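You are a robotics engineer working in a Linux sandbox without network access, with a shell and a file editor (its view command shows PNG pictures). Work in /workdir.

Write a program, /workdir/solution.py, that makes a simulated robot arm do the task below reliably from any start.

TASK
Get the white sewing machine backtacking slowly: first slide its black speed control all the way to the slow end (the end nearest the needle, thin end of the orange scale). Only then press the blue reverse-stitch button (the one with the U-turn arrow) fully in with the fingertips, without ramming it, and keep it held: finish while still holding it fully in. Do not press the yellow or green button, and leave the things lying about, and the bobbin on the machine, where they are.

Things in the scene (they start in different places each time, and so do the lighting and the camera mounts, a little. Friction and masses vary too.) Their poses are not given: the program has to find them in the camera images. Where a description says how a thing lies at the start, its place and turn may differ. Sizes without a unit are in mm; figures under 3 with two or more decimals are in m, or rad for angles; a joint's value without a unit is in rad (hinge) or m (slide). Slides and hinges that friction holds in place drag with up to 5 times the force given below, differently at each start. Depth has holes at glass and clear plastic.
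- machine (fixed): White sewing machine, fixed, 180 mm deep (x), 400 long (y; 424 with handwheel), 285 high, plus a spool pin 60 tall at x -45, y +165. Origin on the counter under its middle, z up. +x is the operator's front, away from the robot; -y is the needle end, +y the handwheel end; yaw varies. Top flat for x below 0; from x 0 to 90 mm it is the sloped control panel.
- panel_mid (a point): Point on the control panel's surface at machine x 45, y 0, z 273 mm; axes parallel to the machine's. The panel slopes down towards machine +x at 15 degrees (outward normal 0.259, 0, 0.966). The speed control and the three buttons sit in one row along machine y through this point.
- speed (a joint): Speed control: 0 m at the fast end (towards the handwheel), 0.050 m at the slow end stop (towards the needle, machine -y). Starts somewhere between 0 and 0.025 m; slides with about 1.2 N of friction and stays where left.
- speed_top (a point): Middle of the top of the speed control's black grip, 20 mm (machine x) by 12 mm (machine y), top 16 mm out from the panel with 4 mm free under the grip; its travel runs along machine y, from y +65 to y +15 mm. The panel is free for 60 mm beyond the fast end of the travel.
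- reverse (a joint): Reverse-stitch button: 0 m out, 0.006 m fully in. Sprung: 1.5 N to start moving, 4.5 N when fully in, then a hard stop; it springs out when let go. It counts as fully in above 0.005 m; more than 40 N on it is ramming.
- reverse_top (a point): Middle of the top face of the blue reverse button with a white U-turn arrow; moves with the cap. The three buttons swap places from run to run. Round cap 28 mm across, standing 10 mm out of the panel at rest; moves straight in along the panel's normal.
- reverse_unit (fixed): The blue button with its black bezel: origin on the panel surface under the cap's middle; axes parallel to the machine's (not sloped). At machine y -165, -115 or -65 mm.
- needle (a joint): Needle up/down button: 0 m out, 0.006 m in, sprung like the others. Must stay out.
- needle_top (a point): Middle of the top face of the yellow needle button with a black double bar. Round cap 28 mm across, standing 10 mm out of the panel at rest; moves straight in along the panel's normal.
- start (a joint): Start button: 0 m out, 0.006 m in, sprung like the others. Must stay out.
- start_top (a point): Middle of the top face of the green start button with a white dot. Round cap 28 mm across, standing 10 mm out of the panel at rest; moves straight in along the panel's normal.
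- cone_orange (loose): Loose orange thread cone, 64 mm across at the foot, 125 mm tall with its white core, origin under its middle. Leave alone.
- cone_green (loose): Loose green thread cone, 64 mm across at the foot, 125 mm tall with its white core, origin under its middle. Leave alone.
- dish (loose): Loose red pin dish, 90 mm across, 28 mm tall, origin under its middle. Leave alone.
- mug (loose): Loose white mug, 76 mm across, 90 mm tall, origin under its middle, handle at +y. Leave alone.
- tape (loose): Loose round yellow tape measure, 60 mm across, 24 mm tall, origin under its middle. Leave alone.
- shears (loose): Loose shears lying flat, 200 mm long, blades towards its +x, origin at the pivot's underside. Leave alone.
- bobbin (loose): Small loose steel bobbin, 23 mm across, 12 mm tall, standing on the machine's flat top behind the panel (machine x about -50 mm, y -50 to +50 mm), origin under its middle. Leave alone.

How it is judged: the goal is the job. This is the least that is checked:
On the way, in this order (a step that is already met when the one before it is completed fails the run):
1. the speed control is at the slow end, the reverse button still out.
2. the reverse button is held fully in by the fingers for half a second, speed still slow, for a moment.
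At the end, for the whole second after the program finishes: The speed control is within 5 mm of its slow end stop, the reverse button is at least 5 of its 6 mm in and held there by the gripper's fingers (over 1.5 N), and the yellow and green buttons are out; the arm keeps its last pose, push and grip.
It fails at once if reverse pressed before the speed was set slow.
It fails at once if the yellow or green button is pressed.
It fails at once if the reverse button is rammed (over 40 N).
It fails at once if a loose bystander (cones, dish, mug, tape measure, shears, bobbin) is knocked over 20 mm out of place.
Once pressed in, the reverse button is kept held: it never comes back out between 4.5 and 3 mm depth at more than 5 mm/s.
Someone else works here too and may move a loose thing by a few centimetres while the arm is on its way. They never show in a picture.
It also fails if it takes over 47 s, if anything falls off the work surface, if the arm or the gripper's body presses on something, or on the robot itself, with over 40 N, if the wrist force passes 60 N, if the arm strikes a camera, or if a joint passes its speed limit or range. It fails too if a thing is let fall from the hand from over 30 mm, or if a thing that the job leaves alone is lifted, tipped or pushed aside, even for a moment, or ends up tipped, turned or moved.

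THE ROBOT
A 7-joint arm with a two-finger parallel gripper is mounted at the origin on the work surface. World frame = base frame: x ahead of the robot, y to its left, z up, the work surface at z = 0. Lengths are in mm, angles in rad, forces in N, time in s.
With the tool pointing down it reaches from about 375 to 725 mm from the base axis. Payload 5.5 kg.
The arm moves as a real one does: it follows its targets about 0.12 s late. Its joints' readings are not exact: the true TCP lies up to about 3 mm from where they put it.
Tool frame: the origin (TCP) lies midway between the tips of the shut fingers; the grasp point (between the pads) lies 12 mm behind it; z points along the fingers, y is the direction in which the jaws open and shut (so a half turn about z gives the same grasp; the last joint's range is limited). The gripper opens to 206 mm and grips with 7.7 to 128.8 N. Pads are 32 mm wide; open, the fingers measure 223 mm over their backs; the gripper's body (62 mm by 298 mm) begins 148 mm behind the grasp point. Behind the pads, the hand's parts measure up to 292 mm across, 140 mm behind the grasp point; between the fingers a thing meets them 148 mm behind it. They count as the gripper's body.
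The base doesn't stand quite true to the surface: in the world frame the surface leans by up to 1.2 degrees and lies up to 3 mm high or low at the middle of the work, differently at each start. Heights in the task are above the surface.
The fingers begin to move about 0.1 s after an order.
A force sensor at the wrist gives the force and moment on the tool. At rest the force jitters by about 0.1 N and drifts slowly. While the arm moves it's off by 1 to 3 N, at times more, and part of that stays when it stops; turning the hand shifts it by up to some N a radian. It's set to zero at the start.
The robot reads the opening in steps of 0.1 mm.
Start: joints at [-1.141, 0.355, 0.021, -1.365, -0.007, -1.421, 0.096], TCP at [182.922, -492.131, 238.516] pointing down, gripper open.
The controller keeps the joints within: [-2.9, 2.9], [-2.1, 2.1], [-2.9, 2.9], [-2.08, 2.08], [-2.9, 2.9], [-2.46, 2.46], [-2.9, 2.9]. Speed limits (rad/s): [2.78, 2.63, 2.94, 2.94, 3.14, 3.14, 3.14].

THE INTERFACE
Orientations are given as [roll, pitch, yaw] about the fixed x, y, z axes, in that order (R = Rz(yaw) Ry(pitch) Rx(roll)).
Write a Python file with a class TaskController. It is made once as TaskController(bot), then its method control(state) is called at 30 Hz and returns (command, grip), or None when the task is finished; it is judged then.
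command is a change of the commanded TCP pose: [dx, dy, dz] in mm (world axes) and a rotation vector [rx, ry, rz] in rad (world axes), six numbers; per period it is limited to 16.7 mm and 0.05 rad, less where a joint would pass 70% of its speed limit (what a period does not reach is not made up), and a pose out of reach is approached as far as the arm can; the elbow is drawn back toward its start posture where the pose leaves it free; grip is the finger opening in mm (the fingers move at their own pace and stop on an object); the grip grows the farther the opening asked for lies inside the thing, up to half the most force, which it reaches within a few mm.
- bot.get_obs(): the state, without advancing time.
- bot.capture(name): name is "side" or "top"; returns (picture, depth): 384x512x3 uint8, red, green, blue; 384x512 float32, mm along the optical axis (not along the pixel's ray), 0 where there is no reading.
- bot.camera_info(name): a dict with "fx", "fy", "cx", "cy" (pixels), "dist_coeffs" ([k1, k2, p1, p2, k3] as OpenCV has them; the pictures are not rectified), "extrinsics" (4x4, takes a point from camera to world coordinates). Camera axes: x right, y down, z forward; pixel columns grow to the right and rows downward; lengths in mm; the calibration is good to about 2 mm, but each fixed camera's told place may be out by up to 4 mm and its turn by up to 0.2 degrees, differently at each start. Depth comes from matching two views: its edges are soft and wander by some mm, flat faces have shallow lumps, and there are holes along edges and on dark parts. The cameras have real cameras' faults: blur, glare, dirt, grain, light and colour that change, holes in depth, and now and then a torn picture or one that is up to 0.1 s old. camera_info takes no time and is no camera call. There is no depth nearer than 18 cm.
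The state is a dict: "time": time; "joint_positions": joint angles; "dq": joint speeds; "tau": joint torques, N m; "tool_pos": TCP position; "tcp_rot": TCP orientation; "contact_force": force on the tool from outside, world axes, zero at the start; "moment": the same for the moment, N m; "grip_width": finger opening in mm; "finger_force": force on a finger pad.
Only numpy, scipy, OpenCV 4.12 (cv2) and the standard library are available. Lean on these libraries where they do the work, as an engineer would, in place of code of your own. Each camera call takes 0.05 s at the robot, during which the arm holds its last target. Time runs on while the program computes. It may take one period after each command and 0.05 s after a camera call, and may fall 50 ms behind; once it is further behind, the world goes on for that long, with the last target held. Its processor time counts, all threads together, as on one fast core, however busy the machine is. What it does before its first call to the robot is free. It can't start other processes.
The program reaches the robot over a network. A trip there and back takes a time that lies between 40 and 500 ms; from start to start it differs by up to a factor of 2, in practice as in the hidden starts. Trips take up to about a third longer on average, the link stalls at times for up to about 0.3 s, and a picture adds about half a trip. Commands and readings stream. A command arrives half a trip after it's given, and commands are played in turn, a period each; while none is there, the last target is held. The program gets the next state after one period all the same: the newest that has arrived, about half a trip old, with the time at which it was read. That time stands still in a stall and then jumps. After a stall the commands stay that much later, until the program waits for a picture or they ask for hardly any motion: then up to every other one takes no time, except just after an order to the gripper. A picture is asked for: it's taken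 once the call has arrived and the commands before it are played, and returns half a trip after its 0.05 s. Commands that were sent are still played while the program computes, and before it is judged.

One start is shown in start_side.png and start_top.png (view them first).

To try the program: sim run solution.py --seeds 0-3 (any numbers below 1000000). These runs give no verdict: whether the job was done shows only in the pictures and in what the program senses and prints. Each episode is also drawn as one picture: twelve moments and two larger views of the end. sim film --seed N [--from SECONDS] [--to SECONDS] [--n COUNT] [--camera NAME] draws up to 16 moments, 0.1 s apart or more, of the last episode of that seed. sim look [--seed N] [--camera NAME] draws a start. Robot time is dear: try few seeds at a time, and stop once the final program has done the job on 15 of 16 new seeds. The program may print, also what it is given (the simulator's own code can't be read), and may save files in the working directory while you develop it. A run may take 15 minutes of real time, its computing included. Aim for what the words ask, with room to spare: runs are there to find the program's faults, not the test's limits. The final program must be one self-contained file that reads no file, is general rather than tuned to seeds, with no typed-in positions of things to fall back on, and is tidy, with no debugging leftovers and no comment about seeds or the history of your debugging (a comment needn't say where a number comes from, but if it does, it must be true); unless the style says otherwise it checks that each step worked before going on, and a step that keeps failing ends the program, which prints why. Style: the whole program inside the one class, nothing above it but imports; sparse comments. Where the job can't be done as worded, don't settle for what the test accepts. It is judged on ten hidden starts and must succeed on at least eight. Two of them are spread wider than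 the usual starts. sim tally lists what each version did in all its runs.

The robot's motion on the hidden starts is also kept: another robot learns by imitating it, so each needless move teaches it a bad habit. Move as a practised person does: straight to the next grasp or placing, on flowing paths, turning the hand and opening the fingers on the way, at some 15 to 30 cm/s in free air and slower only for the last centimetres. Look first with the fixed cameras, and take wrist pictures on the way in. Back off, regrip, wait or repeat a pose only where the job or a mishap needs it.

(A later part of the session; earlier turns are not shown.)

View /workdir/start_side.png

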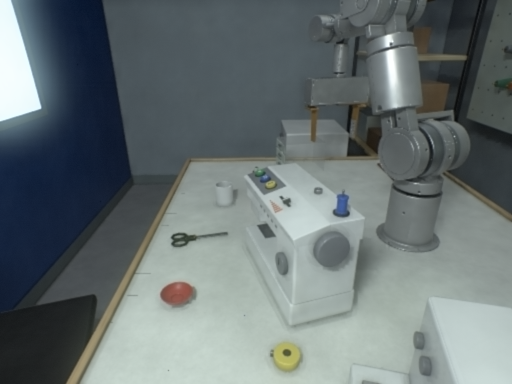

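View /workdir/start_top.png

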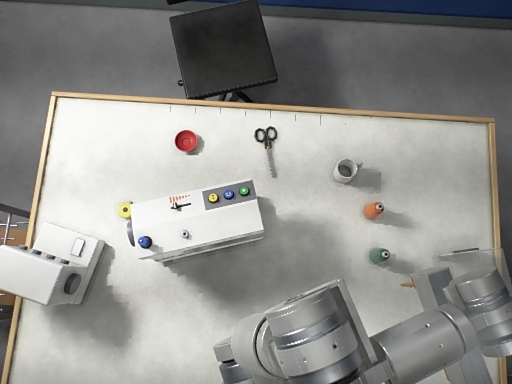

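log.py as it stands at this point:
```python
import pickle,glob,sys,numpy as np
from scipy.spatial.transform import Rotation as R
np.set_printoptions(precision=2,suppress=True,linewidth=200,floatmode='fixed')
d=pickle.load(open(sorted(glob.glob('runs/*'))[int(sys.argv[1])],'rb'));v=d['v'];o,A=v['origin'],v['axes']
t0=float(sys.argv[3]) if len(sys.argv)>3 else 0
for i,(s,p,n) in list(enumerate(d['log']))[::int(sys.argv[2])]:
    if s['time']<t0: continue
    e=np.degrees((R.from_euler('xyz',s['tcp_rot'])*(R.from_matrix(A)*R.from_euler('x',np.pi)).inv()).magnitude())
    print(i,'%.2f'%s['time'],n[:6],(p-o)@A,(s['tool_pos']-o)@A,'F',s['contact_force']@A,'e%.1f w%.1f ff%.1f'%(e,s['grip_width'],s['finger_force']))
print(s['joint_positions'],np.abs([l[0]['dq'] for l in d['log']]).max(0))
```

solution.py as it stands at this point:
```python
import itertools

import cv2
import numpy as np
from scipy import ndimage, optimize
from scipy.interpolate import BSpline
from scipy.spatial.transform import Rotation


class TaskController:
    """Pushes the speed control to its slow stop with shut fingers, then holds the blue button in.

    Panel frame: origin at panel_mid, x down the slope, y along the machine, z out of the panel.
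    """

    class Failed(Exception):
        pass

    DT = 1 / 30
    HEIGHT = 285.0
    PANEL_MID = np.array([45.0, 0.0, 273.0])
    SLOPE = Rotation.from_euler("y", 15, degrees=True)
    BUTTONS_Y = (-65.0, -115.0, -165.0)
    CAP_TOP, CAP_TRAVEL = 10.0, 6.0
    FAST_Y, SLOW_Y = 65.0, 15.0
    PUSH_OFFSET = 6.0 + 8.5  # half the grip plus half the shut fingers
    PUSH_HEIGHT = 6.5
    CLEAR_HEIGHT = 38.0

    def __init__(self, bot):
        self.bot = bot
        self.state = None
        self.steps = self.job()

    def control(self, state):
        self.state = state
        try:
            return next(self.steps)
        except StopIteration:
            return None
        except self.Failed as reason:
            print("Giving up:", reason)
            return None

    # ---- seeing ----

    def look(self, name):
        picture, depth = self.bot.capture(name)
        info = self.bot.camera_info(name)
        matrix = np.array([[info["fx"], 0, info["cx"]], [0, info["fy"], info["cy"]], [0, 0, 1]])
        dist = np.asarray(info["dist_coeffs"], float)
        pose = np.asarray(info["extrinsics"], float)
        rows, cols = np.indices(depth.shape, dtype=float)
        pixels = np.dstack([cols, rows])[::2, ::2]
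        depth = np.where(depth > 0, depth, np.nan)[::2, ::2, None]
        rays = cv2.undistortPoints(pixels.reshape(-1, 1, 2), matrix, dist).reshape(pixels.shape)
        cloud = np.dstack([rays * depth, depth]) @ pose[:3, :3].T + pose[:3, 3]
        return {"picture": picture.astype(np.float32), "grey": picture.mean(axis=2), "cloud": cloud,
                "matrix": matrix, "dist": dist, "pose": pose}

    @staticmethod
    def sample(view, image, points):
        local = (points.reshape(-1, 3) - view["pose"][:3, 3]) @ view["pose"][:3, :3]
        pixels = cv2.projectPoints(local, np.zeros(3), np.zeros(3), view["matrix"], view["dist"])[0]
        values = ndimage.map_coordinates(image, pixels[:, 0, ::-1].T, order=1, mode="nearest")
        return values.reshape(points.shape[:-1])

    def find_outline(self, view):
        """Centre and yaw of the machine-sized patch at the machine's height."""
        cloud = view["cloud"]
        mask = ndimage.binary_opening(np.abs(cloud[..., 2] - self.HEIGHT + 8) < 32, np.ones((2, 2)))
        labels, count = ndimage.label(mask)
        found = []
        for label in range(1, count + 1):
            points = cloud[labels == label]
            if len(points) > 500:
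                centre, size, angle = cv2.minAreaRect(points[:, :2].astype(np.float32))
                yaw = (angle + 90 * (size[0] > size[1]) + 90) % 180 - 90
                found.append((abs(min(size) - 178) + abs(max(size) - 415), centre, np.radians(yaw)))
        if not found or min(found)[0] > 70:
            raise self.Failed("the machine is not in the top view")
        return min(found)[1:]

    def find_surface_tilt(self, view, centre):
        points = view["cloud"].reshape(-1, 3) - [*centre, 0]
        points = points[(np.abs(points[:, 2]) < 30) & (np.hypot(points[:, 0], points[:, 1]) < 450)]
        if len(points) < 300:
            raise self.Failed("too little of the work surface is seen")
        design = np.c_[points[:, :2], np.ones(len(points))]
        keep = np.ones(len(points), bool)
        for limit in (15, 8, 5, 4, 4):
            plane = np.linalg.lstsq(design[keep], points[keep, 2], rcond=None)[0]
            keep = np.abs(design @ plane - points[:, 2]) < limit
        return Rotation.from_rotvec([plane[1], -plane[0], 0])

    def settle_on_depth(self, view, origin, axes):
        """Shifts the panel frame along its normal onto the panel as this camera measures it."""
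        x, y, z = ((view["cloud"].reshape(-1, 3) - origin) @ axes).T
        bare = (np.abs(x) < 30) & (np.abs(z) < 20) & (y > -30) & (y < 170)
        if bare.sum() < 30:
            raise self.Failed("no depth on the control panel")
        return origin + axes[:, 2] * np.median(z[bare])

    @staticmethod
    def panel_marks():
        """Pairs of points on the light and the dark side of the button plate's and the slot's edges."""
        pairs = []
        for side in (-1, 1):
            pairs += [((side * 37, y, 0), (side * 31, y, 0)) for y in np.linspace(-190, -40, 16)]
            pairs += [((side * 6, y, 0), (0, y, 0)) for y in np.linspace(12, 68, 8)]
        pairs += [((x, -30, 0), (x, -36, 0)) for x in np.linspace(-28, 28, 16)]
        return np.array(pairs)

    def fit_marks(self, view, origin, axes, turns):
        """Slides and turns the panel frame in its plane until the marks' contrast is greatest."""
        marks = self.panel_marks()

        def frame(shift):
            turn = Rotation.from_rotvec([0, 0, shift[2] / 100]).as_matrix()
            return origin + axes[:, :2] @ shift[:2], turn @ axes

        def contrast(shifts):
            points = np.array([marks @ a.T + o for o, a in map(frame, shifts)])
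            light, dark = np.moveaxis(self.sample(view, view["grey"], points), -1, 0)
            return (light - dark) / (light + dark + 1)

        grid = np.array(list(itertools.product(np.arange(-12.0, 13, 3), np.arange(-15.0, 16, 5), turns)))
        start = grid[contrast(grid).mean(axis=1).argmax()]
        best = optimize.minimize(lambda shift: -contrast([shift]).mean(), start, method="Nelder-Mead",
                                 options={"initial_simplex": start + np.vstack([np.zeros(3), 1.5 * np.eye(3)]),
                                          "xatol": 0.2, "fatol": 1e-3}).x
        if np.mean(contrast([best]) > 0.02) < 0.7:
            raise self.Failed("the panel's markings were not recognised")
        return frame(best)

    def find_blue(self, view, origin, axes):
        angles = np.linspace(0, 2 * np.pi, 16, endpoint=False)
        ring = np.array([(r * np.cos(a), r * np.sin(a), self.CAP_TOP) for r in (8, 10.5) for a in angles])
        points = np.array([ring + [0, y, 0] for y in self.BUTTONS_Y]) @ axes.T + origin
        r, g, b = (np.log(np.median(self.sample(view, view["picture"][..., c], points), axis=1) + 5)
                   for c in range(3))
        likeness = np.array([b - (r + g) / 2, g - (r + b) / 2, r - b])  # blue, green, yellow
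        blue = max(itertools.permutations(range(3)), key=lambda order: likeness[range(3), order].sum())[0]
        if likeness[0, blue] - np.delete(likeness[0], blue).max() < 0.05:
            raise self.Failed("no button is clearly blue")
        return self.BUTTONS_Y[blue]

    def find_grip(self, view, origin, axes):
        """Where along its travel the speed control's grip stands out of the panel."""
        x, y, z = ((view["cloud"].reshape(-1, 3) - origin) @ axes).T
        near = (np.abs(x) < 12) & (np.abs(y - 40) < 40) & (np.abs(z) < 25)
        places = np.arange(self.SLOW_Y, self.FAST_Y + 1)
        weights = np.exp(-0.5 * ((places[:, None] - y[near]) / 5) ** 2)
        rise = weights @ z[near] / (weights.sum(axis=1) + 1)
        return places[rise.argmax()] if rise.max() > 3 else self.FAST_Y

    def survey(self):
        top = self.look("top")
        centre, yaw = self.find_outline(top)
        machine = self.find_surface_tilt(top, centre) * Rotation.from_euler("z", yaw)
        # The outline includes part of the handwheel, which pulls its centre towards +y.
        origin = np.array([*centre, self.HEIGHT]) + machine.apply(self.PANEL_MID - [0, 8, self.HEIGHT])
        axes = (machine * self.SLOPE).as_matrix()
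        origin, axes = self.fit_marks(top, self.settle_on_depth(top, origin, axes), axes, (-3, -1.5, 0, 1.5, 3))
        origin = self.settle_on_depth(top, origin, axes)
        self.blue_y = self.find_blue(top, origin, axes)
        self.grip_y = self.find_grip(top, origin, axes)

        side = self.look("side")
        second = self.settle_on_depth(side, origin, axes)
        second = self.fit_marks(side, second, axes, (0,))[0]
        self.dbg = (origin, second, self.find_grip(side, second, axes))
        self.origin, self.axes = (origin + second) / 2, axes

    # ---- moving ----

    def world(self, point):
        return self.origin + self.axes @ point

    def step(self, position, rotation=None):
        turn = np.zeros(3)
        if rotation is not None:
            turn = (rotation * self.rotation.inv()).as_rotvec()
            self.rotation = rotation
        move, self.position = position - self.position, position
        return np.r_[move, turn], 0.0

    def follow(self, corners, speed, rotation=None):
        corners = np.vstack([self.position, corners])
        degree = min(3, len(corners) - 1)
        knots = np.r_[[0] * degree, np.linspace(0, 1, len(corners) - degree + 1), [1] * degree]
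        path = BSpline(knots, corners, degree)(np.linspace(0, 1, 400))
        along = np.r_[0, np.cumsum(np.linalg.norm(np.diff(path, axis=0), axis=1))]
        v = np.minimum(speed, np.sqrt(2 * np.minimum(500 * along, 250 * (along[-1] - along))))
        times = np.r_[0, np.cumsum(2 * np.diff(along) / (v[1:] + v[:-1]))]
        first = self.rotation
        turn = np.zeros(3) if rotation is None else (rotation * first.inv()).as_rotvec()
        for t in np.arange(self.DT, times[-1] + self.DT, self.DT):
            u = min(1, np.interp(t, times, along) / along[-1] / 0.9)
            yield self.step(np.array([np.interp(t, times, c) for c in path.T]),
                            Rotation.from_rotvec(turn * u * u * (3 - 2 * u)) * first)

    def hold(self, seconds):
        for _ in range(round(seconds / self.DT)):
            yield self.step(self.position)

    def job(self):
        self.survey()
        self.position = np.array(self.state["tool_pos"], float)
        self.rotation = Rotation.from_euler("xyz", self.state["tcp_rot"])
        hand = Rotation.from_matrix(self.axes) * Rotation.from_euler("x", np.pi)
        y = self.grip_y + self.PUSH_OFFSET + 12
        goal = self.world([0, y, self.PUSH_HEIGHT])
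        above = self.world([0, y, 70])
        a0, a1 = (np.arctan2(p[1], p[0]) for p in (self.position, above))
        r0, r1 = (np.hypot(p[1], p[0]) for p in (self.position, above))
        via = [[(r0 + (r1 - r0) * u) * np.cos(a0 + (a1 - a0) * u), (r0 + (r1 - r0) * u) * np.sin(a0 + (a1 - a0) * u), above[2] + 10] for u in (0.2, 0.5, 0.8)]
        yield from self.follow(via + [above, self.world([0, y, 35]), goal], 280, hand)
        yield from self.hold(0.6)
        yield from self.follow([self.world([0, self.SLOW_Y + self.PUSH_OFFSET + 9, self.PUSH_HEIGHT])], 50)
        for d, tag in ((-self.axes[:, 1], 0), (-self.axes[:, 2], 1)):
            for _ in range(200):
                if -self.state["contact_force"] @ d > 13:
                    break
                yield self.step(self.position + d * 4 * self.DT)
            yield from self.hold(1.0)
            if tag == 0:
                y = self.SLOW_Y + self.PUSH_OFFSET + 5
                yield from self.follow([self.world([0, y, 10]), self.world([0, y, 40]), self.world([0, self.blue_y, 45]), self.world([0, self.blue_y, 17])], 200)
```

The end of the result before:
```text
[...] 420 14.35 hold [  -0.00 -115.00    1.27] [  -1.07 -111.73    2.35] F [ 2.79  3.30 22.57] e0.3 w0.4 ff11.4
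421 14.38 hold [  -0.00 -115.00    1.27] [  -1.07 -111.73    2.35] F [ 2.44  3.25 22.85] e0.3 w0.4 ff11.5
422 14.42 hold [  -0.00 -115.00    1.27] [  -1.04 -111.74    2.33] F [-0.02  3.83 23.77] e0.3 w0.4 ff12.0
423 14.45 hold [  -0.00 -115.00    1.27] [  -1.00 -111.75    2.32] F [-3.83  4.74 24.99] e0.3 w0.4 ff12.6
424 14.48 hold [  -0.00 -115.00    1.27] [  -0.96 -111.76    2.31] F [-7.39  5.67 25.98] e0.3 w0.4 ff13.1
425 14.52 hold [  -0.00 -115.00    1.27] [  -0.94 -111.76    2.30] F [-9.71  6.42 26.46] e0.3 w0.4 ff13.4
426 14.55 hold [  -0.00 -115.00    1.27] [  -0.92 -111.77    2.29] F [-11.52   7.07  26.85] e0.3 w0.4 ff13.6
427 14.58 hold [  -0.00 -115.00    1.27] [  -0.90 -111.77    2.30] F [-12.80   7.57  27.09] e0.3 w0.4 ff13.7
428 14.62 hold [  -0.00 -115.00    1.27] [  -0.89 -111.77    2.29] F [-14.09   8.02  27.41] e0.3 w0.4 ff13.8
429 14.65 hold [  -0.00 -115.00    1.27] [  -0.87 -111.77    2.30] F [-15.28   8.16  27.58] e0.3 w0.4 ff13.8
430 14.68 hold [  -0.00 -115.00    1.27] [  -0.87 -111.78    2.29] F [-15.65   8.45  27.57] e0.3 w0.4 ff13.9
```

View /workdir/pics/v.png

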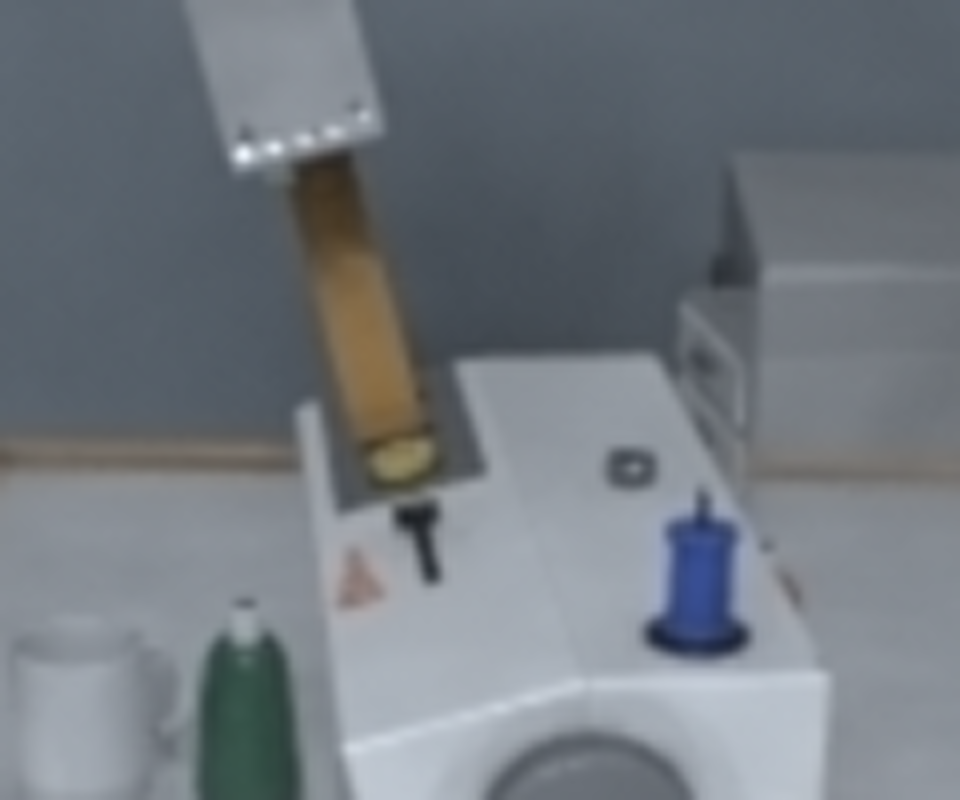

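```bash
cd /workdir; cat > fk.py <<'E'
import pickle,glob,numpy as np
from scipy.spatial.transform import Rotation as R
from scipy.optimize import least_squares
np.set_printoptions(precision=2,suppress=True,linewidth=200)
d=pickle.load(open(sorted(glob.glob('runs/*'))[0],'rb'))
L=d['log']
q=np.array([l[0]['joint_positions'] for l in L]);p=np.array([l[0]['tool_pos'] for l in L])
def basis(q):
    c=np.eye(3);M=[c]
    for a,s,v in zip('zyzyzyz',(1,1,1,-1,1,-1,1),q):
        c=c@R.from_euler(a,s*v).as_matrix();M.append(c)
    return np.c_[M[0],M[1][:,:2],M[2][:,[0,2]],M[3][:,:2],M[4][:,[0,2]],M[5][:,:2],M[6][:,[0,2]],M[7][:,:2]]
A=np.vstack([basis(x) for x in q])
x=np.linalg.lstsq(A,p.ravel(),rcond=None)[0];print(x,abs(A@x-p.ravel()).max())
for r_ in (400,450,500,550,600,650,700):
  for z in (280,320):
    o=[]
    for t in (-5,0,5,10,15):
        def f(u):
            return np.r_[(basis([0,u[0],0,u[1],0,u[2],0])@x)[[0,2]]-[r_,z],300*(u[0]-u[1]-u[2]-np.pi-np.radians(t))]
        s=least_squares(f,[.5,-1,-1.6]);o.append('%5.2f %5.2f%s'%(s.x[1],s.x[2],'!' if s.cost>1 else ' '))
    print(r_,z,' | '.join(o))
E
python3 fk.py
```

```text
[  0.    -0.   332.98  -0.    99.8   -0.   458.28   0.   -82.68  -0.   365.45   0.   -63.8    0.   469.24  -0.     0.  ] 6.821210263296962e-13
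400 280 -1.70 -1.36  | -1.60 -1.46  | -1.50 -1.56  | -1.40 -1.65  | -1.30 -1.75 
400 320 -1.59 -1.47  | -1.50 -1.57  | -1.40 -1.66  | -1.30 -1.76  | -1.20 -1.86 
450 280 -1.58 -1.37  | -1.47 -1.48  | -1.36 -1.59  | -1.25 -1.70  | -1.13 -1.81 
450 320 -1.48 -1.48  | -1.37 -1.59  | -1.26 -1.70  | -1.14 -1.81  | -1.01 -1.92 
500 280 -1.45 -1.39  | -1.33 -1.51  | -1.20 -1.63  | -1.07 -1.76  | -0.92 -1.89 
500 320 -1.35 -1.50  | -1.22 -1.62  | -1.09 -1.74  | -0.94 -1.87  | -0.79 -2.01 
550 280 -1.31 -1.43  | -1.17 -1.56  | -1.01 -1.70  | -0.84 -1.85  | -0.65 -2.01 
550 320 -1.20 -1.54  | -1.05 -1.67  | -0.88 -1.82  | -0.70 -1.97  | -0.45 -2.16 
600 280 -1.14 -1.48  | -0.97 -1.63  | -0.78 -1.80  | -0.53 -1.99  | -0.00 -2.34 
600 320 -1.02 -1.59  | -0.84 -1.75  | -0.61 -1.93  | -0.27 -2.18  | -0.00 -2.36!
650 280 -0.93 -1.56  | -0.72 -1.74  | -0.42 -1.96  | -0.00 -2.24! |  0.00 -2.26!
650 320 -0.80 -1.68  | -0.54 -1.88  |  0.00 -2.24! |  0.00 -2.26! | -0.00 -2.28!
700 280 -0.67 -1.67  | -0.30 -1.94  |  0.00 -2.14! |  0.00 -2.16! |  0.00 -2.19!
700 320 -0.48 -1.82  |  0.00 -2.14! |  0.00 -2.16! | -0.00 -2.18! | -0.00 -2.20!
```

```bash
cd /workdir; python3 - <<'E'
s=open('solution.py').read()
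head=s[:s.index("    def survey(self):")]
head=head.replace('''    PUSH_OFFSET = 6.0 + 8.5  # half the grip plus half the shut fingers
    PUSH_HEIGHT = 6.5
    CLEAR_HEIGHT = 38.0
''','''    PUSH_OFFSET = 6.0 + 8.5  # half the grip plus half the shut fingers
    PUSH_HEIGHT = 6.5
    CLEAR_HEIGHT = 38.0
    HALF_PAD = 16.0
    SHOULDER = np.array([0.0, 0.0, 333.0])
    WRIST_TO_TCP = 469.0
    EASY_REACH = 745.0  # shoulder to wrist with the elbow still well bent
    TRIES = 3
''').replace('''        self.state = None
        self.steps''','''        self.state = None
        self.fresh = True
        self.speed = 0.0
        self.steps''').replace('''        self.state = state
        try''','''        self.fresh = self.state is None or state["time"] > self.state["time"]
        self.state = state
        try''')
tail='''    def survey(self):
        top = self.look("top")
        centre, yaw = self.find_outline(top)
        machine = self.find_surface_tilt(top, centre) * Rotation.from_euler("z", yaw)
        # The outline includes part of the handwheel, which pulls its centre towards +y.
        origin = np.array([*centre, self.HEIGHT]) + machine.apply(self.PANEL_MID - [0, 8, self.HEIGHT])
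        axes = (machine * self.SLOPE).as_matrix()
        origin, axes = self.fit_marks(top, self.settle_on_depth(top, origin, axes), axes, (-3, -1.5, 0, 1.5, 3))
        origin = self.settle_on_depth(top, origin, axes)
        self.blue_y = self.find_blue(top, origin, axes)
        self.grip_y = self.find_grip(top, origin, axes)

        side = self.look("side")
        second = self.settle_on_depth(side, origin, axes)
        second = self.fit_marks(side, second, axes, (0,))[0]
        self.dbg = (origin, second, self.find_grip(side, second, axes))
        self.origin, self.axes = (origin + second) / 2, axes

    # ---- moving ----

    def choose_attitude(self):
        """Sets the hand as square to the panel as the arm's reach comfortably allows.

        A leaning hand meets the panel with its fingertips' uphill edge, so the TCP is offset
        to put that edge over the controls.
        """
        places = np.array([[0, self.FAST_Y + 25, self.CLEAR_HEIGHT], [0, self.blue_y, self.CLEAR_HEIGHT]])
        for lean in np.radians(np.arange(0, 31)):
            self.tip = np.array([np.interp(lean, [0, 0.2], [0, 10]), 0, self.HALF_PAD * np.sin(lean)])
            self.hand = Rotation.from_matrix(self.axes) * Rotation.from_euler("xy", [np.pi, -lean])
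            wrists = self.world(places) - self.hand.apply([0, 0, self.WRIST_TO_TCP])
            if np.linalg.norm(wrists - self.SHOULDER, axis=1).max() < self.EASY_REACH:
                break

    def world(self, points):
        return self.origin + (np.asarray(points) + self.tip) @ self.axes.T

    def on_panel(self, position):
        return (position - self.origin) @ self.axes - self.tip

    @property
    def here(self):
        return self.on_panel(self.state["tool_pos"])

    @property
    def load(self):
        """Force on the fingers: the pads read it finely, the wrist sensor backs them up."""
        return max(2 * self.state["finger_force"], np.linalg.norm(self.state["contact_force"]) - 6)

    def step(self, position, rotation=None):
        turn = np.zeros(3)
        if rotation is not None:
            turn, self.rotation = (rotation * self.rotation.inv()).as_rotvec(), rotation
        move, self.position = position - self.position, position
        self.speed = np.linalg.norm(move) / self.DT
        return np.r_[move, turn], 0.0

    def nudge(self, direction, speed):
        """One period along a panel direction; nothing while the readings are stalled."""
        return self.step(self.position + self.axes @ direction * speed * self.DT * self.fresh)

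    def hold(self, seconds):
        for _ in range(round(seconds / self.DT)):
            yield self.step(self.position)

    def follow(self, corners, speed, end_speed, limit=None):
        """Flows along a spline within the corners; returns False if the load passes the limit."""
        corners = np.vstack([self.position, corners])
        degree = min(3, len(corners) - 1)
        knots = np.r_[[0] * degree, np.linspace(0, 1, len(corners) - degree + 1), [1] * degree]
        path = BSpline(knots, corners, degree)(np.linspace(0, 1, 400))
        along = np.r_[0, np.cumsum(np.linalg.norm(np.diff(path, axis=0), axis=1))]
        pace = np.minimum(speed, np.sqrt(np.minimum(self.speed ** 2 + 1000 * along,
                                                    end_speed ** 2 + 500 * (along[-1] - along))))
        times = np.r_[0, np.cumsum(2 * np.diff(along) / (pace[1:] + pace[:-1]))]
        first = self.rotation
        turn = (self.hand * first.inv()).as_rotvec()
        for t in np.linspace(0, times[-1], int(times[-1] / self.DT) + 2)[1:]:
            if limit is not None and self.load > limit:
                return False
            u = min(1, np.interp(t, times, along) / along[-1] / 0.9)
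            yield self.step(np.array([np.interp(t, times, c) for c in path.T]),
                            Rotation.from_rotvec(turn * u * u * (3 - 2 * u)) * first)
        return True

    def swing_to(self, goal):
        """Corners of a path that rises at once and swings round the base, above the machine."""
        ends = np.array([self.position, goal])
        share = np.array([0.15, 0.45, 0.8])
        angle = np.interp(share, [0, 1], np.arctan2(ends[:, 1], ends[:, 0]))
        radius = np.interp(share, [0, 1], np.hypot(ends[:, 0], ends[:, 1]))
        return np.c_[radius * np.cos(angle), radius * np.sin(angle), np.full(3, self.origin[2] + 70)]

    def rise_from_grip(self):
        """Corners that first take the load off the fingers, then lift them above the controls."""
        _, y, z = self.on_panel(self.position)
        return self.world([[0, y + 8, z], [0, y + 11, z + 8], [0, y + 10, self.CLEAR_HEIGHT]])

    # ---- the job ----

    def slide_to_slow(self):
        stop_y = self.SLOW_Y + self.PUSH_OFFSET
        behind = self.grip_y + self.PUSH_OFFSET + 15
        lead_in = self.swing_to(self.world([0, behind, self.CLEAR_HEIGHT]))
        for _ in range(self.TRIES):
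            descent = self.world([[0, behind - 5, self.CLEAR_HEIGHT + 15], [0, behind + 2, 25],
                                  [0, behind, self.PUSH_HEIGHT], [0, behind - 7, self.PUSH_HEIGHT]])
            if (yield from self.follow(np.vstack([lead_in, descent]), 280, 35, limit=14)):
                yield from self.follow(self.world([[0, stop_y + 5, self.PUSH_HEIGHT]]), 60, 8, limit=14)
            while self.load < 9 and self.on_panel(self.position)[1] > stop_y - 18:
                yield self.nudge([0, -1, 0], 8)
            _, y, z = self.here
            _, back, up = self.state["contact_force"] @ self.axes
            if self.load >= 9 and back > up and abs(y - stop_y) < 12:
                self.origin = self.origin + self.axes[:, 1] * (y - stop_y)
                return
            lead_in = self.rise_from_grip()
            if self.load < 9:
                why = "the fingers passed over the speed control"
                self.origin = self.origin - self.axes[:, 2] * 5
            elif z > self.PUSH_HEIGHT + 5:
                why = "the fingers came down on top of something"
                behind += 12
            else:
                why = "the fingers caught on the panel"
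                self.origin = self.origin + self.axes[:, 2] * 5
            print("Speed control:", why)
        raise self.Failed("the speed control did not reach its slow stop")

    def press_reverse(self):
        down = [0, 0, -1]
        over = self.world([[0, self.blue_y + 8, self.CLEAR_HEIGHT + 4], [0, self.blue_y, 28],
                           [0, self.blue_y, self.CAP_TOP + 7]])
        if not (yield from self.follow(np.vstack([self.rise_from_grip(), over]), 200, 12)):
            raise self.Failed("blocked on the way to the button")

        # The command leads the last free reading by less than the cap's travel, however late that is.
        cap = self.here[2]
        while self.load < 0.7:
            cap = self.here[2]
            height = self.on_panel(self.position)[2]
            if height < -6:
                raise self.Failed("the reverse button was not felt")
            yield self.nudge(down, np.clip((height - cap + 4.0) / self.DT, 0, 12))
        while self.load < 7:
            spare = self.on_panel(self.position)[2] - (cap - self.CAP_TRAVEL)
            if spare < -5:
                raise self.Failed("the reverse button's stop was not felt")
            yield self.nudge(down, np.interp(spare, [0.5, 2], [1.5, 10]))
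        yield from self.hold(1.5)

    def job(self):
        self.survey()
        self.choose_attitude()
        self.position = np.array(self.state["tool_pos"], float)
        self.rotation = Rotation.from_euler("xyz", self.state["tcp_rot"])
        yield from self.slide_to_slow()
        yield from self.press_reverse()
'''
open('solution.py','w').write(head+tail)
w=open('wrap.txt').read()
w=w.replace("fr=s.steps.gi_yieldfrom","fr=s.steps.gi_yieldfrom\n        while fr is not None and fr.gi_yieldfrom is not None: fr=fr.gi_yieldfrom").replace("v={k","hand=s.hand.as_matrix(),v={k")
open('wrap.txt','w').write(w)
l=open('log.py').read()
l=l.replace("(R.from_matrix(A)*R.from_euler('x',np.pi))","R.from_matrix(d['hand'])").replace("(p-o)@A,(s['tool_pos']-o)@A","(p-o)@A-v['tip'],(s['tool_pos']-o)@A-v['tip']")+"print(v['tip'])\n"
open('log.py','w').write(l)
E
cat solution.py wrap.txt > dev.py; sim run dev.py --seeds 5; python3 log.py -1 2 3.2
```

```text
seed 5: ran (14.66 s, 0.06 s of it while the program computed)
  peaks (forces smoothed over 0.04 s; joint_speed as a share of its limit): {'wrist_N': 22.36, 'joint_speed': 0.18}
seed 5 drawn, picture: /workdir/pics/film_8_5.png
1 run
78 3.25 follow [   7.90 -219.13   76.26] [ -18.16 -311.81   77.67] F [-1.52 -0.82  1.22] e23.2 w0.4 ff0.0
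80 3.32 follow [  11.32 -200.80   76.54] [ -12.39 -294.10   78.83] F [-1.83 -1.92  1.10] e21.1 w0.4 ff0.0
82 3.38 follow [  14.25 -182.38   76.64] [  -7.05 -276.25   79.71] F [-0.92 -1.05  0.59] e19.0 w0.4 ff0.0
84 3.45 follow [  16.69 -163.89   76.53] [  -2.19 -258.27   80.45] F [-1.96 -1.89 -0.42] e17.0 w0.4 ff0.0
86 3.52 follow [  18.63 -145.34   76.21] [   2.21 -240.15   81.09] F [-0.65 -1.06 -0.31] e15.1 w0.4 ff0.0
88 3.58 follow [  20.06 -126.75   75.66] [   5.68 -224.21   81.55] F [-0.22 -1.86 -0.15] e13.6 w0.4 ff0.0
90 3.64 follow [  20.95 -108.14   74.86] [   9.20 -205.88   81.91] F [-0.64 -1.18 -0.86] e11.8 w0.4 ff0.0
92 3.68 follow [ 21.29 -89.53  73.80] [  11.16 -194.38   82.05] F [-0.31 -0.81 -0.14] e10.8 w0.4 ff0.0
94 3.77 follow [ 21.10 -70.93  72.45] [  14.80 -168.97   82.08] F [ 0.33 -1.70 -0.28] e8.6 w0.4 ff0.0
96 3.85 follow [ 20.36 -52.36  70.80] [  17.10 -148.10   81.81] F [-0.55 -2.55 -1.01] e7.0 w0.4 ff0.0
98 3.92 follow [ 19.07 -33.86  68.82] [  18.53 -130.64   81.36] F [-0.19  0.78 -1.23] e5.7 w0.4 ff0.0
100 3.98 follow [ 17.28 -15.73  66.52] [  19.22 -117.37   80.82] F [ 0.03 -1.98  0.32] e4.8 w0.4 ff0.0
102 4.05 follow [15.13  1.25 63.99] [  19.68 -103.70   80.17] F [-0.27 -3.72  0.84] e4.1 w0.4 ff0.0
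104 4.12 follow [12.73 17.03 61.24] [ 19.98 -86.78  79.23] F [-1.07 -2.08 -0.14] e3.2 w0.4 ff0.0
106 4.17 follow [10.21 31.61 58.26] [ 19.84 -70.25  78.11] F [-0.89 -2.39  0.47] e2.4 w0.4 ff0.0
108 4.25 follow [ 7.68 44.97 55.04] [ 18.93 -48.53  76.23] F [-0.20 -0.92  0.63] e1.5 w0.4 ff0.0
110 4.32 follow [ 5.32 57.11 51.48] [ 17.46 -29.62  74.17] F [-0.98 -1.55  0.29] e1.0 w0.4 ff0.0
112 4.38 follow [ 3.26 67.94 47.41] [ 15.31 -11.51  71.74] F [-0.22 -1.56  0.84] e0.6 w0.4 ff0.0
114 4.45 follow [ 1.56 77.20 42.46] [12.56  5.40 68.99] F [-0.57  0.12  0.66] e0.5 w0.4 ff0.0
116 4.52 follow [ 0.40 84.07 36.02] [ 9.32 21.09 65.98] F [-1.23 -1.12 -0.10] e0.5 w0.4 ff0.0
118 4.58 follow [ 0.01 87.08 28.24] [ 6.07 34.06 63.08] F [-0.40 -1.08  0.41] e0.5 w0.4 ff0.0
120 4.64 follow [-0.00 87.59 20.94] [ 2.29 48.17 59.53] F [-0.52 -0.79 -0.41] e0.5 w0.4 ff0.0
122 4.72 follow [-0.00 87.18 14.75] [-0.69 63.10 55.46] F [-1.37 -0.49 -0.52] e0.7 w0.4 ff0.0
124 4.78 follow [-0.00 85.65  9.90] [-2.16 73.22 52.57] F [-2.30 -0.93 -0.74] e0.8 w0.4 ff0.0
126 4.84 follow [ 0.00 82.88  7.11] [-2.41 83.10 49.33] F [-2.50  0.41  0.63] e0.9 w0.4 ff0.0
128 4.92 follow [-0.00 80.09  6.50] [-0.69 89.60 42.95] F [-1.18  0.77  0.83] e1.0 w0.4 ff0.0
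130 4.98 follow [-0.00 76.53  6.50] [-0.07 90.31 33.70] F [-1.34 -0.37  0.52] e0.8 w0.4 ff0.0
132 5.03 follow [-0.00 72.55  6.50] [-0.62 89.10 25.65] F [-0.79 -0.32 -0.80] e0.5 w0.4 ff0.0
134 5.12 follow [-0.00 68.56  6.50] [-1.09 86.41 14.02] F [-0.64 -0.95 -1.47] e0.3 w0.4 ff0.0
136 5.18 follow [-0.00 64.57  6.50] [-0.96 84.30  7.93] F [-0.61 -1.32 -1.29] e0.4 w0.4 ff0.0
138 5.24 follow [ 0.00 60.58  6.50] [-0.84 81.67  5.45] F [-1.02 -1.68 -1.41] e0.4 w0.4 ff0.0
140 5.31 follow [-0.00 56.59  6.50] [-0.47 78.41  5.47] F [-0.12 -2.37 -1.23] e0.3 w0.4 ff0.0
142 5.38 follow [ 0.00 52.61  6.50] [ 0.26 75.50  7.18] F [-0.44 -1.24 -0.48] e0.1 w0.4 ff0.0
144 5.44 follow [-0.00 48.62  6.50] [ 0.54 73.18  8.21] F [-0.67 -1.46 -0.41] e0.2 w0.4 ff0.0
146 5.52 follow [-0.00 44.63  6.50] [ 0.35 69.99  8.39] F [1.04 1.12 0.51] e0.3 w0.4 ff1.3
148 5.58 follow [ 0.00 40.65  6.50] [-0.08 66.39  7.98] F [1.32 1.24 1.13] e0.3 w0.4 ff1.4
150 5.64 follow [-0.00 37.36  6.50] [-0.55 62.84  7.49] F [-0.02  1.20  1.29] e0.3 w0.4 ff1.4
152 5.72 follow [ 0.00 35.17  6.50] [-0.77 57.86  7.07] F [-0.41  1.42  2.42] e0.2 w0.4 ff1.4
154 5.78 follow [ 0.00 34.09  6.50] [-0.76 53.81  6.93] F [-1.56  1.35  2.48] e0.2 w0.4 ff1.4
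156 5.85 slide_ [ 0.00 33.55  6.50] [-0.69 48.64  6.86] F [-2.45  0.57  2.65] e0.1 w0.4 ff1.4
158 5.92 slide_ [ 0.00 33.02  6.50] [-0.59 44.19  6.80] F [-3.32  1.02  1.31] e0.1 w0.4 ff1.4
160 5.98 slide_ [ 0.00 32.49  6.50] [-0.48 39.97  6.75] F [-3.17  0.77  1.06] e0.0 w0.4 ff1.4
162 6.05 slide_ [ 0.00 31.95  6.50] [-0.40 36.36  6.74] F [-2.35  0.27  0.18] e0.1 w0.4 ff1.3
164 6.12 slide_ [ 0.00 31.42  6.50] [-0.29 33.85  6.78] F [-2.87  0.72 -1.12] e0.1 w0.4 ff1.3
166 6.17 slide_ [ 0.00 30.89  6.50] [ 0.04 32.21  6.89] F [-2.85  0.35 -0.73] e0.2 w0.4 ff1.3
168 6.24 slide_ [ 0.00 30.35  6.50] [ 0.34 30.53  6.97] F [-2.77  0.57 -0.86] e0.3 w0.4 ff1.2
170 6.32 slide_ [ 0.00 29.82  6.50] [ 0.37 29.52  6.99] F [-2.75  5.28 -0.46] e0.3 w0.4 ff3.5
172 6.38 slide_ [ 0.00 29.29  6.50] [ 0.31 29.55  6.97] F [-0.10  4.17  0.86] e0.3 w0.4 ff3.1
174 6.45 slide_ [ 0.00 28.75  6.50] [ 0.22 29.57  6.97] F [2.40 4.34 0.51] e0.2 w0.4 ff3.0
176 6.52 slide_ [ 0.00 28.22  6.50] [ 0.18 29.55  7.01] F [ 3.95  5.61 -0.83] e0.2 w0.4 ff3.5
178 6.58 slide_ [ 0.00 27.69  6.50] [ 0.10 29.54  7.12] F [ 5.20  6.89 -4.29] e0.2 w0.4 ff4.1
180 6.64 follow [ 0.00 27.96  6.51] [ 0.02 29.50  7.20] F [ 5.79  8.31 -5.93] e0.2 w0.4 ff4.8
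182 6.72 follow [ 0.00 30.65  6.77] [-0.07 29.46  7.30] F [ 6.42  9.83 -7.50] e0.2 w0.4 ff5.7
184 6.78 follow [ 0.00 34.96  8.93] [-0.13 29.44  7.38] F [ 6.48 11.44 -8.37] e0.3 w0.4 ff6.4
186 6.84 follow [-0.00 37.39 15.45] [-0.20 29.41  7.48] F [  7.66  12.78 -10.30] e0.3 w0.4 ff7.1
188 6.92 follow [-0.00 36.10 24.42] [-0.28 29.37  7.57] F [  7.55  15.02 -11.00] e0.4 w0.4 ff8.1
190 6.98 follow [ 0.00 26.97 31.03] [-0.36 29.36  7.69] F [  8.14  15.41 -12.11] e0.4 w0.4 ff8.4
192 7.05 follow [ 0.00 14.37 34.58] [-0.27 29.59  8.07] F [-2.41  3.05 -4.58] e0.4 w0.4 ff2.6
194 7.12 follow [ 0.00  1.31 36.57] [ 0.06 31.15  9.00] F [-0.49 -3.08 -0.96] e0.5 w0.4 ff0.0
196 7.17 follow [ -0.00 -11.85  37.85] [-1.16 33.18 10.74] F [-2.12 -0.75 -2.25] e0.3 w0.4 ff0.0
198 7.25 follow [ -0.00 -25.04  38.68] [-1.42 34.21 17.15] F [-1.57 -1.25 -1.20] e0.2 w0.4 ff0.0
200 7.30 follow [ -0.00 -38.25  39.16] [-0.52 34.31 23.62] F [-1.43  0.42 -0.30] e0.3 w0.4 ff0.0
202 7.38 follow [ -0.00 -51.39  39.32] [ 1.60 29.91 33.16] F [-0.63  0.71  1.23] e0.7 w0.4 ff0.0
204 7.44 follow [ -0.00 -63.65  39.15] [ 2.95 20.78 35.87] F [-0.82 -0.23  0.18] e0.8 w0.4 ff0.0
206 7.50 follow [ -0.00 -74.81  38.67] [ 3.70  8.90 37.46] F [ 0.68 -1.01  0.64] e0.7 w0.4 ff0.0
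208 7.58 follow [  0.00 -84.85  37.84] [  3.18 -10.01  38.67] F [-0.69 -2.70 -0.26] e0.5 w0.4 ff0.0
210 7.64 follow [ -0.00 -93.74  36.57] [  2.18 -23.25  39.13] F [-0.59 -2.12 -0.34] e0.3 w0.4 ff0.0
212 7.71 follow [   0.00 -101.40   34.69] [  0.80 -37.59  39.35] F [-0.89 -2.51 -0.07] e0.3 w0.4 ff0.0
214 7.78 follow [   0.00 -107.62   31.96] [ -0.14 -52.62  39.39] F [-1.24 -2.22 -0.05] e0.3 w0.4 ff0.0
216 7.85 follow [   0.00 -111.93   28.27] [  0.00 -64.84  39.33] F [-0.78 -3.05 -0.52] e0.3 w0.4 ff0.0
218 7.92 follow [   0.00 -114.07   24.20] [  0.10 -76.06  38.88] F [-0.17 -2.44 -0.02] e0.3 w0.4 ff0.0
220 7.98 follow [  -0.00 -114.80   20.76] [  0.19 -86.09  38.04] F [-0.79 -2.20 -0.20] e0.3 w0.4 ff0.0
222 8.04 follow [  -0.00 -114.98   18.34] [  0.48 -93.61  36.92] F [-0.38 -1.41  0.20] e0.2 w0.4 ff0.0
224 8.12 follow [  -0.00 -115.00   17.00] [   0.66 -102.05   34.71] F [-0.76 -2.71 -0.12] e0.1 w0.4 ff0.0
226 8.18 press_ [  -0.00 -115.00   17.00] [   0.57 -108.32   31.83] F [-0.67 -2.90  0.36] e0.1 w0.4 ff0.0
228 8.24 press_ [  -0.00 -115.00   17.00] [   0.38 -112.33   28.59] F [-0.59 -2.48 -0.32] e0.1 w0.4 ff0.0
230 8.32 press_ [  -0.00 -115.00   17.00] [  -0.22 -115.12   23.82] F [-0.71 -1.71 -0.26] e0.1 w0.4 ff0.0
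232 8.38 press_ [  -0.00 -115.00   16.60] [  -0.76 -116.42   20.04] F [-0.68 -2.09 -1.52] e0.2 w0.4 ff0.0
234 8.44 press_ [  -0.00 -115.00   15.80] [  -0.91 -117.20   17.80] F [-0.88 -1.68 -1.03] e0.2 w0.4 ff0.0
236 8.52 press_ [  -0.00 -115.00   15.00] [  -0.69 -117.68   16.71] F [-0.75 -1.77 -0.93] e0.2 w0.4 ff0.0
238 8.58 press_ [  -0.00 -115.00   14.20] [  -0.46 -117.48   16.79] F [-0.45 -1.51 -0.10] e0.2 w0.4 ff0.0
240 8.63 press_ [  -0.00 -115.00   13.40] [  -0.50 -117.14   16.78] F [-0.61 -1.46 -0.11] e0.2 w0.4 ff0.0
242 8.72 press_ [  -0.00 -115.00   12.77] [  -0.57 -116.47   16.77] F [-0.67 -1.77 -0.01] e0.1 w0.4 ff0.0
244 8.78 press_ [  -0.00 -115.00   12.77] [  -0.11 -115.91   16.91] F [-0.94 -1.65  0.02] e0.1 w0.4 ff0.0
246 8.85 press_ [  -0.00 -115.00   12.77] [   0.65 -115.42   17.15] F [-1.04 -1.94  0.13] e0.2 w0.4 ff0.0
248 8.91 press_ [  -0.00 -115.00   12.77] [   1.14 -115.14   17.09] F [-0.93 -1.89  0.10] e0.3 w0.4 ff0.0
250 8.98 press_ [  -0.00 -115.00   12.23] [   1.07 -115.08   16.04] F [-1.01 -1.94  0.10] e0.2 w0.4 ff0.0
252 9.04 press_ [  -0.00 -115.00   11.43] [   0.66 -115.17   14.77] F [-1.10 -1.43 -0.28] e0.2 w0.4 ff0.0
254 9.12 press_ [  -0.00 -115.00   10.63] [  -0.01 -115.34   13.40] F [-1.05 -1.20 -0.18] e0.1 w0.4 ff0.0
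256 9.18 press_ [  -0.00 -115.00    9.83] [  -0.29 -115.41   13.03] F [-0.84 -1.29 -0.25] e0.0 w0.4 ff0.0
258 9.24 press_ [  -0.00 -115.00    9.05] [  -0.32 -115.42   13.05] F [-0.88 -1.39  0.37] e0.0 w0.4 ff0.0
260 9.32 press_ [  -0.00 -115.00    9.05] [  -0.21 -115.40   13.10] F [-1.05 -1.47  0.09] e0.1 w0.4 ff0.0
262 9.38 press_ [  -0.00 -115.00    9.05] [   0.30 -115.26   13.17] F [-0.94 -1.36  0.32] e0.1 w0.4 ff0.0
264 9.45 press_ [  -0.00 -115.00    8.66] [   0.56 -115.23   12.66] F [-0.92 -1.58  0.14] e0.2 w0.4 ff0.0
266 9.52 press_ [   0.00 -115.00    8.09] [   0.42 -115.30   11.60] F [-0.28 -1.55  1.66] e0.1 w0.4 ff0.8
268 9.57 press_ [   0.00 -115.00    7.60] [   0.41 -115.30   10.63] F [ 0.23 -1.30  1.78] e0.1 w0.4 ff1.0
270 9.65 press_ [   0.00 -115.00    7.28] [   0.24 -115.34    9.70] F [ 1.36 -1.18  2.53] e0.1 w0.4 ff1.2
272 9.72 press_ [  -0.00 -115.00    7.07] [   0.10 -115.36    9.51] F [ 1.54 -1.01  2.53] e0.1 w0.4 ff1.3
274 9.78 press_ [  -0.00 -115.00    6.93] [   0.03 -115.38    9.50] F [ 1.50 -1.33  2.61] e0.1 w0.4 ff1.3
276 9.85 press_ [   0.00 -115.00    6.83] [   0.15 -115.35    9.48] F [-1.11 -1.63  2.96] e0.1 w0.4 ff1.3
278 9.91 press_ [   0.00 -115.00    6.73] [   0.14 -115.36    9.10] F [-0.78 -1.24  2.92] e0.1 w0.4 ff1.4
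280 9.97 press_ [   0.00 -115.00    6.63] [   0.10 -115.38    8.53] F [-0.10 -1.38  2.60] e0.1 w0.4 ff1.5
282 10.05 press_ [   0.00 -115.00    6.53] [   0.06 -115.39    7.87] F [ 0.84 -1.19  3.06] e0.1 w0.4 ff1.7
284 10.11 press_ [   0.00 -115.00    6.43] [   0.06 -115.38    7.69] F [ 1.20 -1.22  3.07] e0.1 w0.4 ff1.7
286 10.17 press_ [   0.00 -115.00    6.33] [   0.06 -115.37    7.66] F [ 0.93 -1.42  3.03] e0.1 w0.4 ff1.7
288 10.25 press_ [   0.00 -115.00    6.23] [   0.07 -115.37    7.68] F [ 0.80 -1.52  3.11] e0.1 w0.4 ff1.7
290 10.31 press_ [   0.00 -115.00    6.13] [   0.07 -115.37    7.69] F [ 0.59 -1.57  3.10] e0.1 w0.4 ff1.7
292 10.38 press_ [   0.00 -115.00    6.03] [   0.07 -115.38    7.67] F [ 0.79 -1.42  3.22] e0.1 w0.4 ff1.7
294 10.45 press_ [   0.00 -115.00    5.93] [   0.05 -115.37    7.54] F [ 1.14 -1.19  3.17] e0.1 w0.4 ff1.7
296 10.51 press_ [   0.00 -115.00    5.83] [   0.03 -115.37    7.42] F [ 1.43 -1.28  3.22] e0.1 w0.4 ff1.8
298 10.58 press_ [   0.00 -115.00    5.73] [   0.02 -115.38    7.33] F [ 1.70 -1.39  3.21] e0.1 w0.4 ff1.8
300 10.64 press_ [   0.00 -115.00    5.63] [   0.02 -115.37    7.30] F [ 1.67 -1.26  3.10] e0.1 w0.4 ff1.8
302 10.72 press_ [   0.00 -115.00    5.53] [   0.01 -115.38    7.26] F [ 1.92 -1.37  3.35] e0.1 w0.4 ff1.8
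304 10.78 press_ [   0.00 -115.00    5.43] [   0.00 -115.37    7.20] F [ 2.20 -1.43  3.52] e0.2 w0.4 ff1.8
306 10.84 press_ [   0.00 -115.00    5.33] [  -0.00 -115.37    7.15] F [ 2.07 -1.37  3.41] e0.2 w0.4 ff1.8
308 10.92 press_ [   0.00 -115.00    5.23] [  -0.01 -115.36    7.08] F [ 2.20 -1.30  3.55] e0.2 w0.4 ff1.9
310 10.98 press_ [   0.00 -115.00    5.13] [  -0.02 -115.36    7.01] F [ 2.41 -1.25  3.68] e0.2 w0.4 ff1.9
312 11.05 press_ [   0.00 -115.00    5.03] [  -0.03 -115.37    6.95] F [ 2.65 -1.45  3.71] e0.2 w0.4 ff1.9
314 11.12 press_ [   0.00 -115.00    4.93] [  -0.03 -115.37    6.89] F [ 2.79 -1.48  3.85] e0.2 w0.4 ff1.9
316 11.18 press_ [   0.00 -115.00    4.83] [  -0.03 -115.37    6.75] F [ 2.63 -1.32  3.65] e0.2 w0.4 ff1.9
318 11.24 press_ [   0.00 -115.00    4.73] [  -0.02 -115.36    6.41] F [ 2.91 -1.34  3.83] e0.1 w0.4 ff2.0
320 11.32 press_ [   0.00 -115.00    4.63] [  -0.01 -115.37    5.99] F [ 2.73 -1.27  3.96] e0.1 w0.4 ff2.1
322 11.38 press_ [   0.00 -115.00    4.53] [  -0.00 -115.37    5.73] F [ 2.52 -1.18  4.07] e0.1 w0.4 ff2.4
324 11.45 hold [   0.00 -115.00    4.53] [   0.05 -115.38    5.62] F [ 1.21 -0.85  7.55] e0.1 w0.4 ff3.9
326 11.52 hold [   0.00 -115.00    4.53] [   0.06 -115.37    5.61] F [ 1.04 -1.03  7.37] e0.1 w0.4 ff3.9
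328 11.57 hold [   0.00 -115.00    4.53] [   0.07 -115.38    5.63] F [ 0.87 -1.22  7.20] e0.1 w0.4 ff3.8
330 11.65 hold [   0.00 -115.00    4.53] [   0.08 -115.38    5.58] F [ 0.86 -0.99  8.86] e0.1 w0.4 ff4.5
332 11.72 hold [   0.00 -115.00    4.53] [   0.09 -115.38    5.51] F [-0.17 -0.89 10.78] e0.1 w0.4 ff5.5
334 11.77 hold [   0.00 -115.00    4.53] [   0.09 -115.38    5.50] F [-0.26 -0.61 10.93] e0.1 w0.4 ff5.6
336 11.85 hold [   0.00 -115.00    4.53] [   0.08 -115.38    5.51] F [-0.04 -0.80 10.77] e0.1 w0.4 ff5.5
338 11.91 hold [   0.00 -115.00    4.53] [   0.07 -115.38    5.52] F [ 0.20 -0.99 10.39] e0.1 w0.4 ff5.4
340 11.97 hold [   0.00 -115.00    4.53] [   0.07 -115.38    5.53] F [ 0.57 -0.73 10.50] e0.1 w0.4 ff5.3
342 12.05 hold [   0.00 -115.00    4.53] [   0.06 -115.38    5.53] F [ 0.67 -0.74 10.33] e0.1 w0.4 ff5.2
344 12.10 hold [   0.00 -115.00    4.53] [   0.05 -115.38    5.53] F [ 0.88 -0.77 10.20] e0.1 w0.4 ff5.2
346 12.18 hold [   0.00 -115.00    4.53] [   0.05 -115.38    5.54] F [ 1.27 -0.84  9.95] e0.1 w0.4 ff5.1
348 12.25 hold [   0.00 -115.00    4.53] [   0.04 -115.39    5.55] F [ 1.49 -0.69  9.75] e0.1 w0.4 ff5.0
350 12.32 hold [   0.00 -115.00    4.53] [   0.06 -115.40    5.46] F [ 0.72 -0.43 11.95] e0.1 w0.4 ff6.2
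352 12.38 hold [   0.00 -115.00    4.53] [   0.07 -115.40    5.38] F [ 0.05 -0.32 15.11] e0.1 w0.4 ff7.6
354 12.45 hold [   0.00 -115.00    4.53] [   0.07 -115.40    5.35] F [ 0.19 -0.27 15.49] e0.1 w0.4 ff8.0
356 12.51 hold [   0.00 -115.00    4.53] [   0.06 -115.40    5.35] F [ 0.02 -0.14 15.44] e0.1 w0.4 ff7.9
358 12.57 hold [   0.00 -115.00    4.53] [   0.06 -115.40    5.35] F [ 0.29 -0.09 15.52] e0.1 w0.4 ff7.9
360 12.64 hold [   0.00 -115.00    4.53] [   0.06 -115.40    5.36] F [ 0.56 -0.15 15.19] e0.1 w0.4 ff7.8
362 12.72 hold [   0.00 -115.00    4.53] [   0.05 -115.40    5.37] F [ 0.66 -0.13 15.13] e0.1 w0.4 ff7.8
364 12.78 hold [   0.00 -115.00    4.53] [   0.04 -115.40    5.37] F [ 0.83 -0.22 15.20] e0.1 w0.4 ff7.7
366 12.85 hold [   0.00 -115.00    4.53] [   0.04 -115.40    5.37] F [ 1.02 -0.13 14.95] e0.1 w0.4 ff7.6
368 12.92  [   0.00 -115.00    4.53] [   0.04 -115.40    5.38] F [ 1.07 -0.20 14.92] e0.1 w0.4 ff7.6
[ 0.23  0.32  0.05 -1.29 -0.00 -1.50  0.24] [0.49 0.12 0.23 0.45 0.11 0.34 0.39]
[10.00  0.00  4.41]
```

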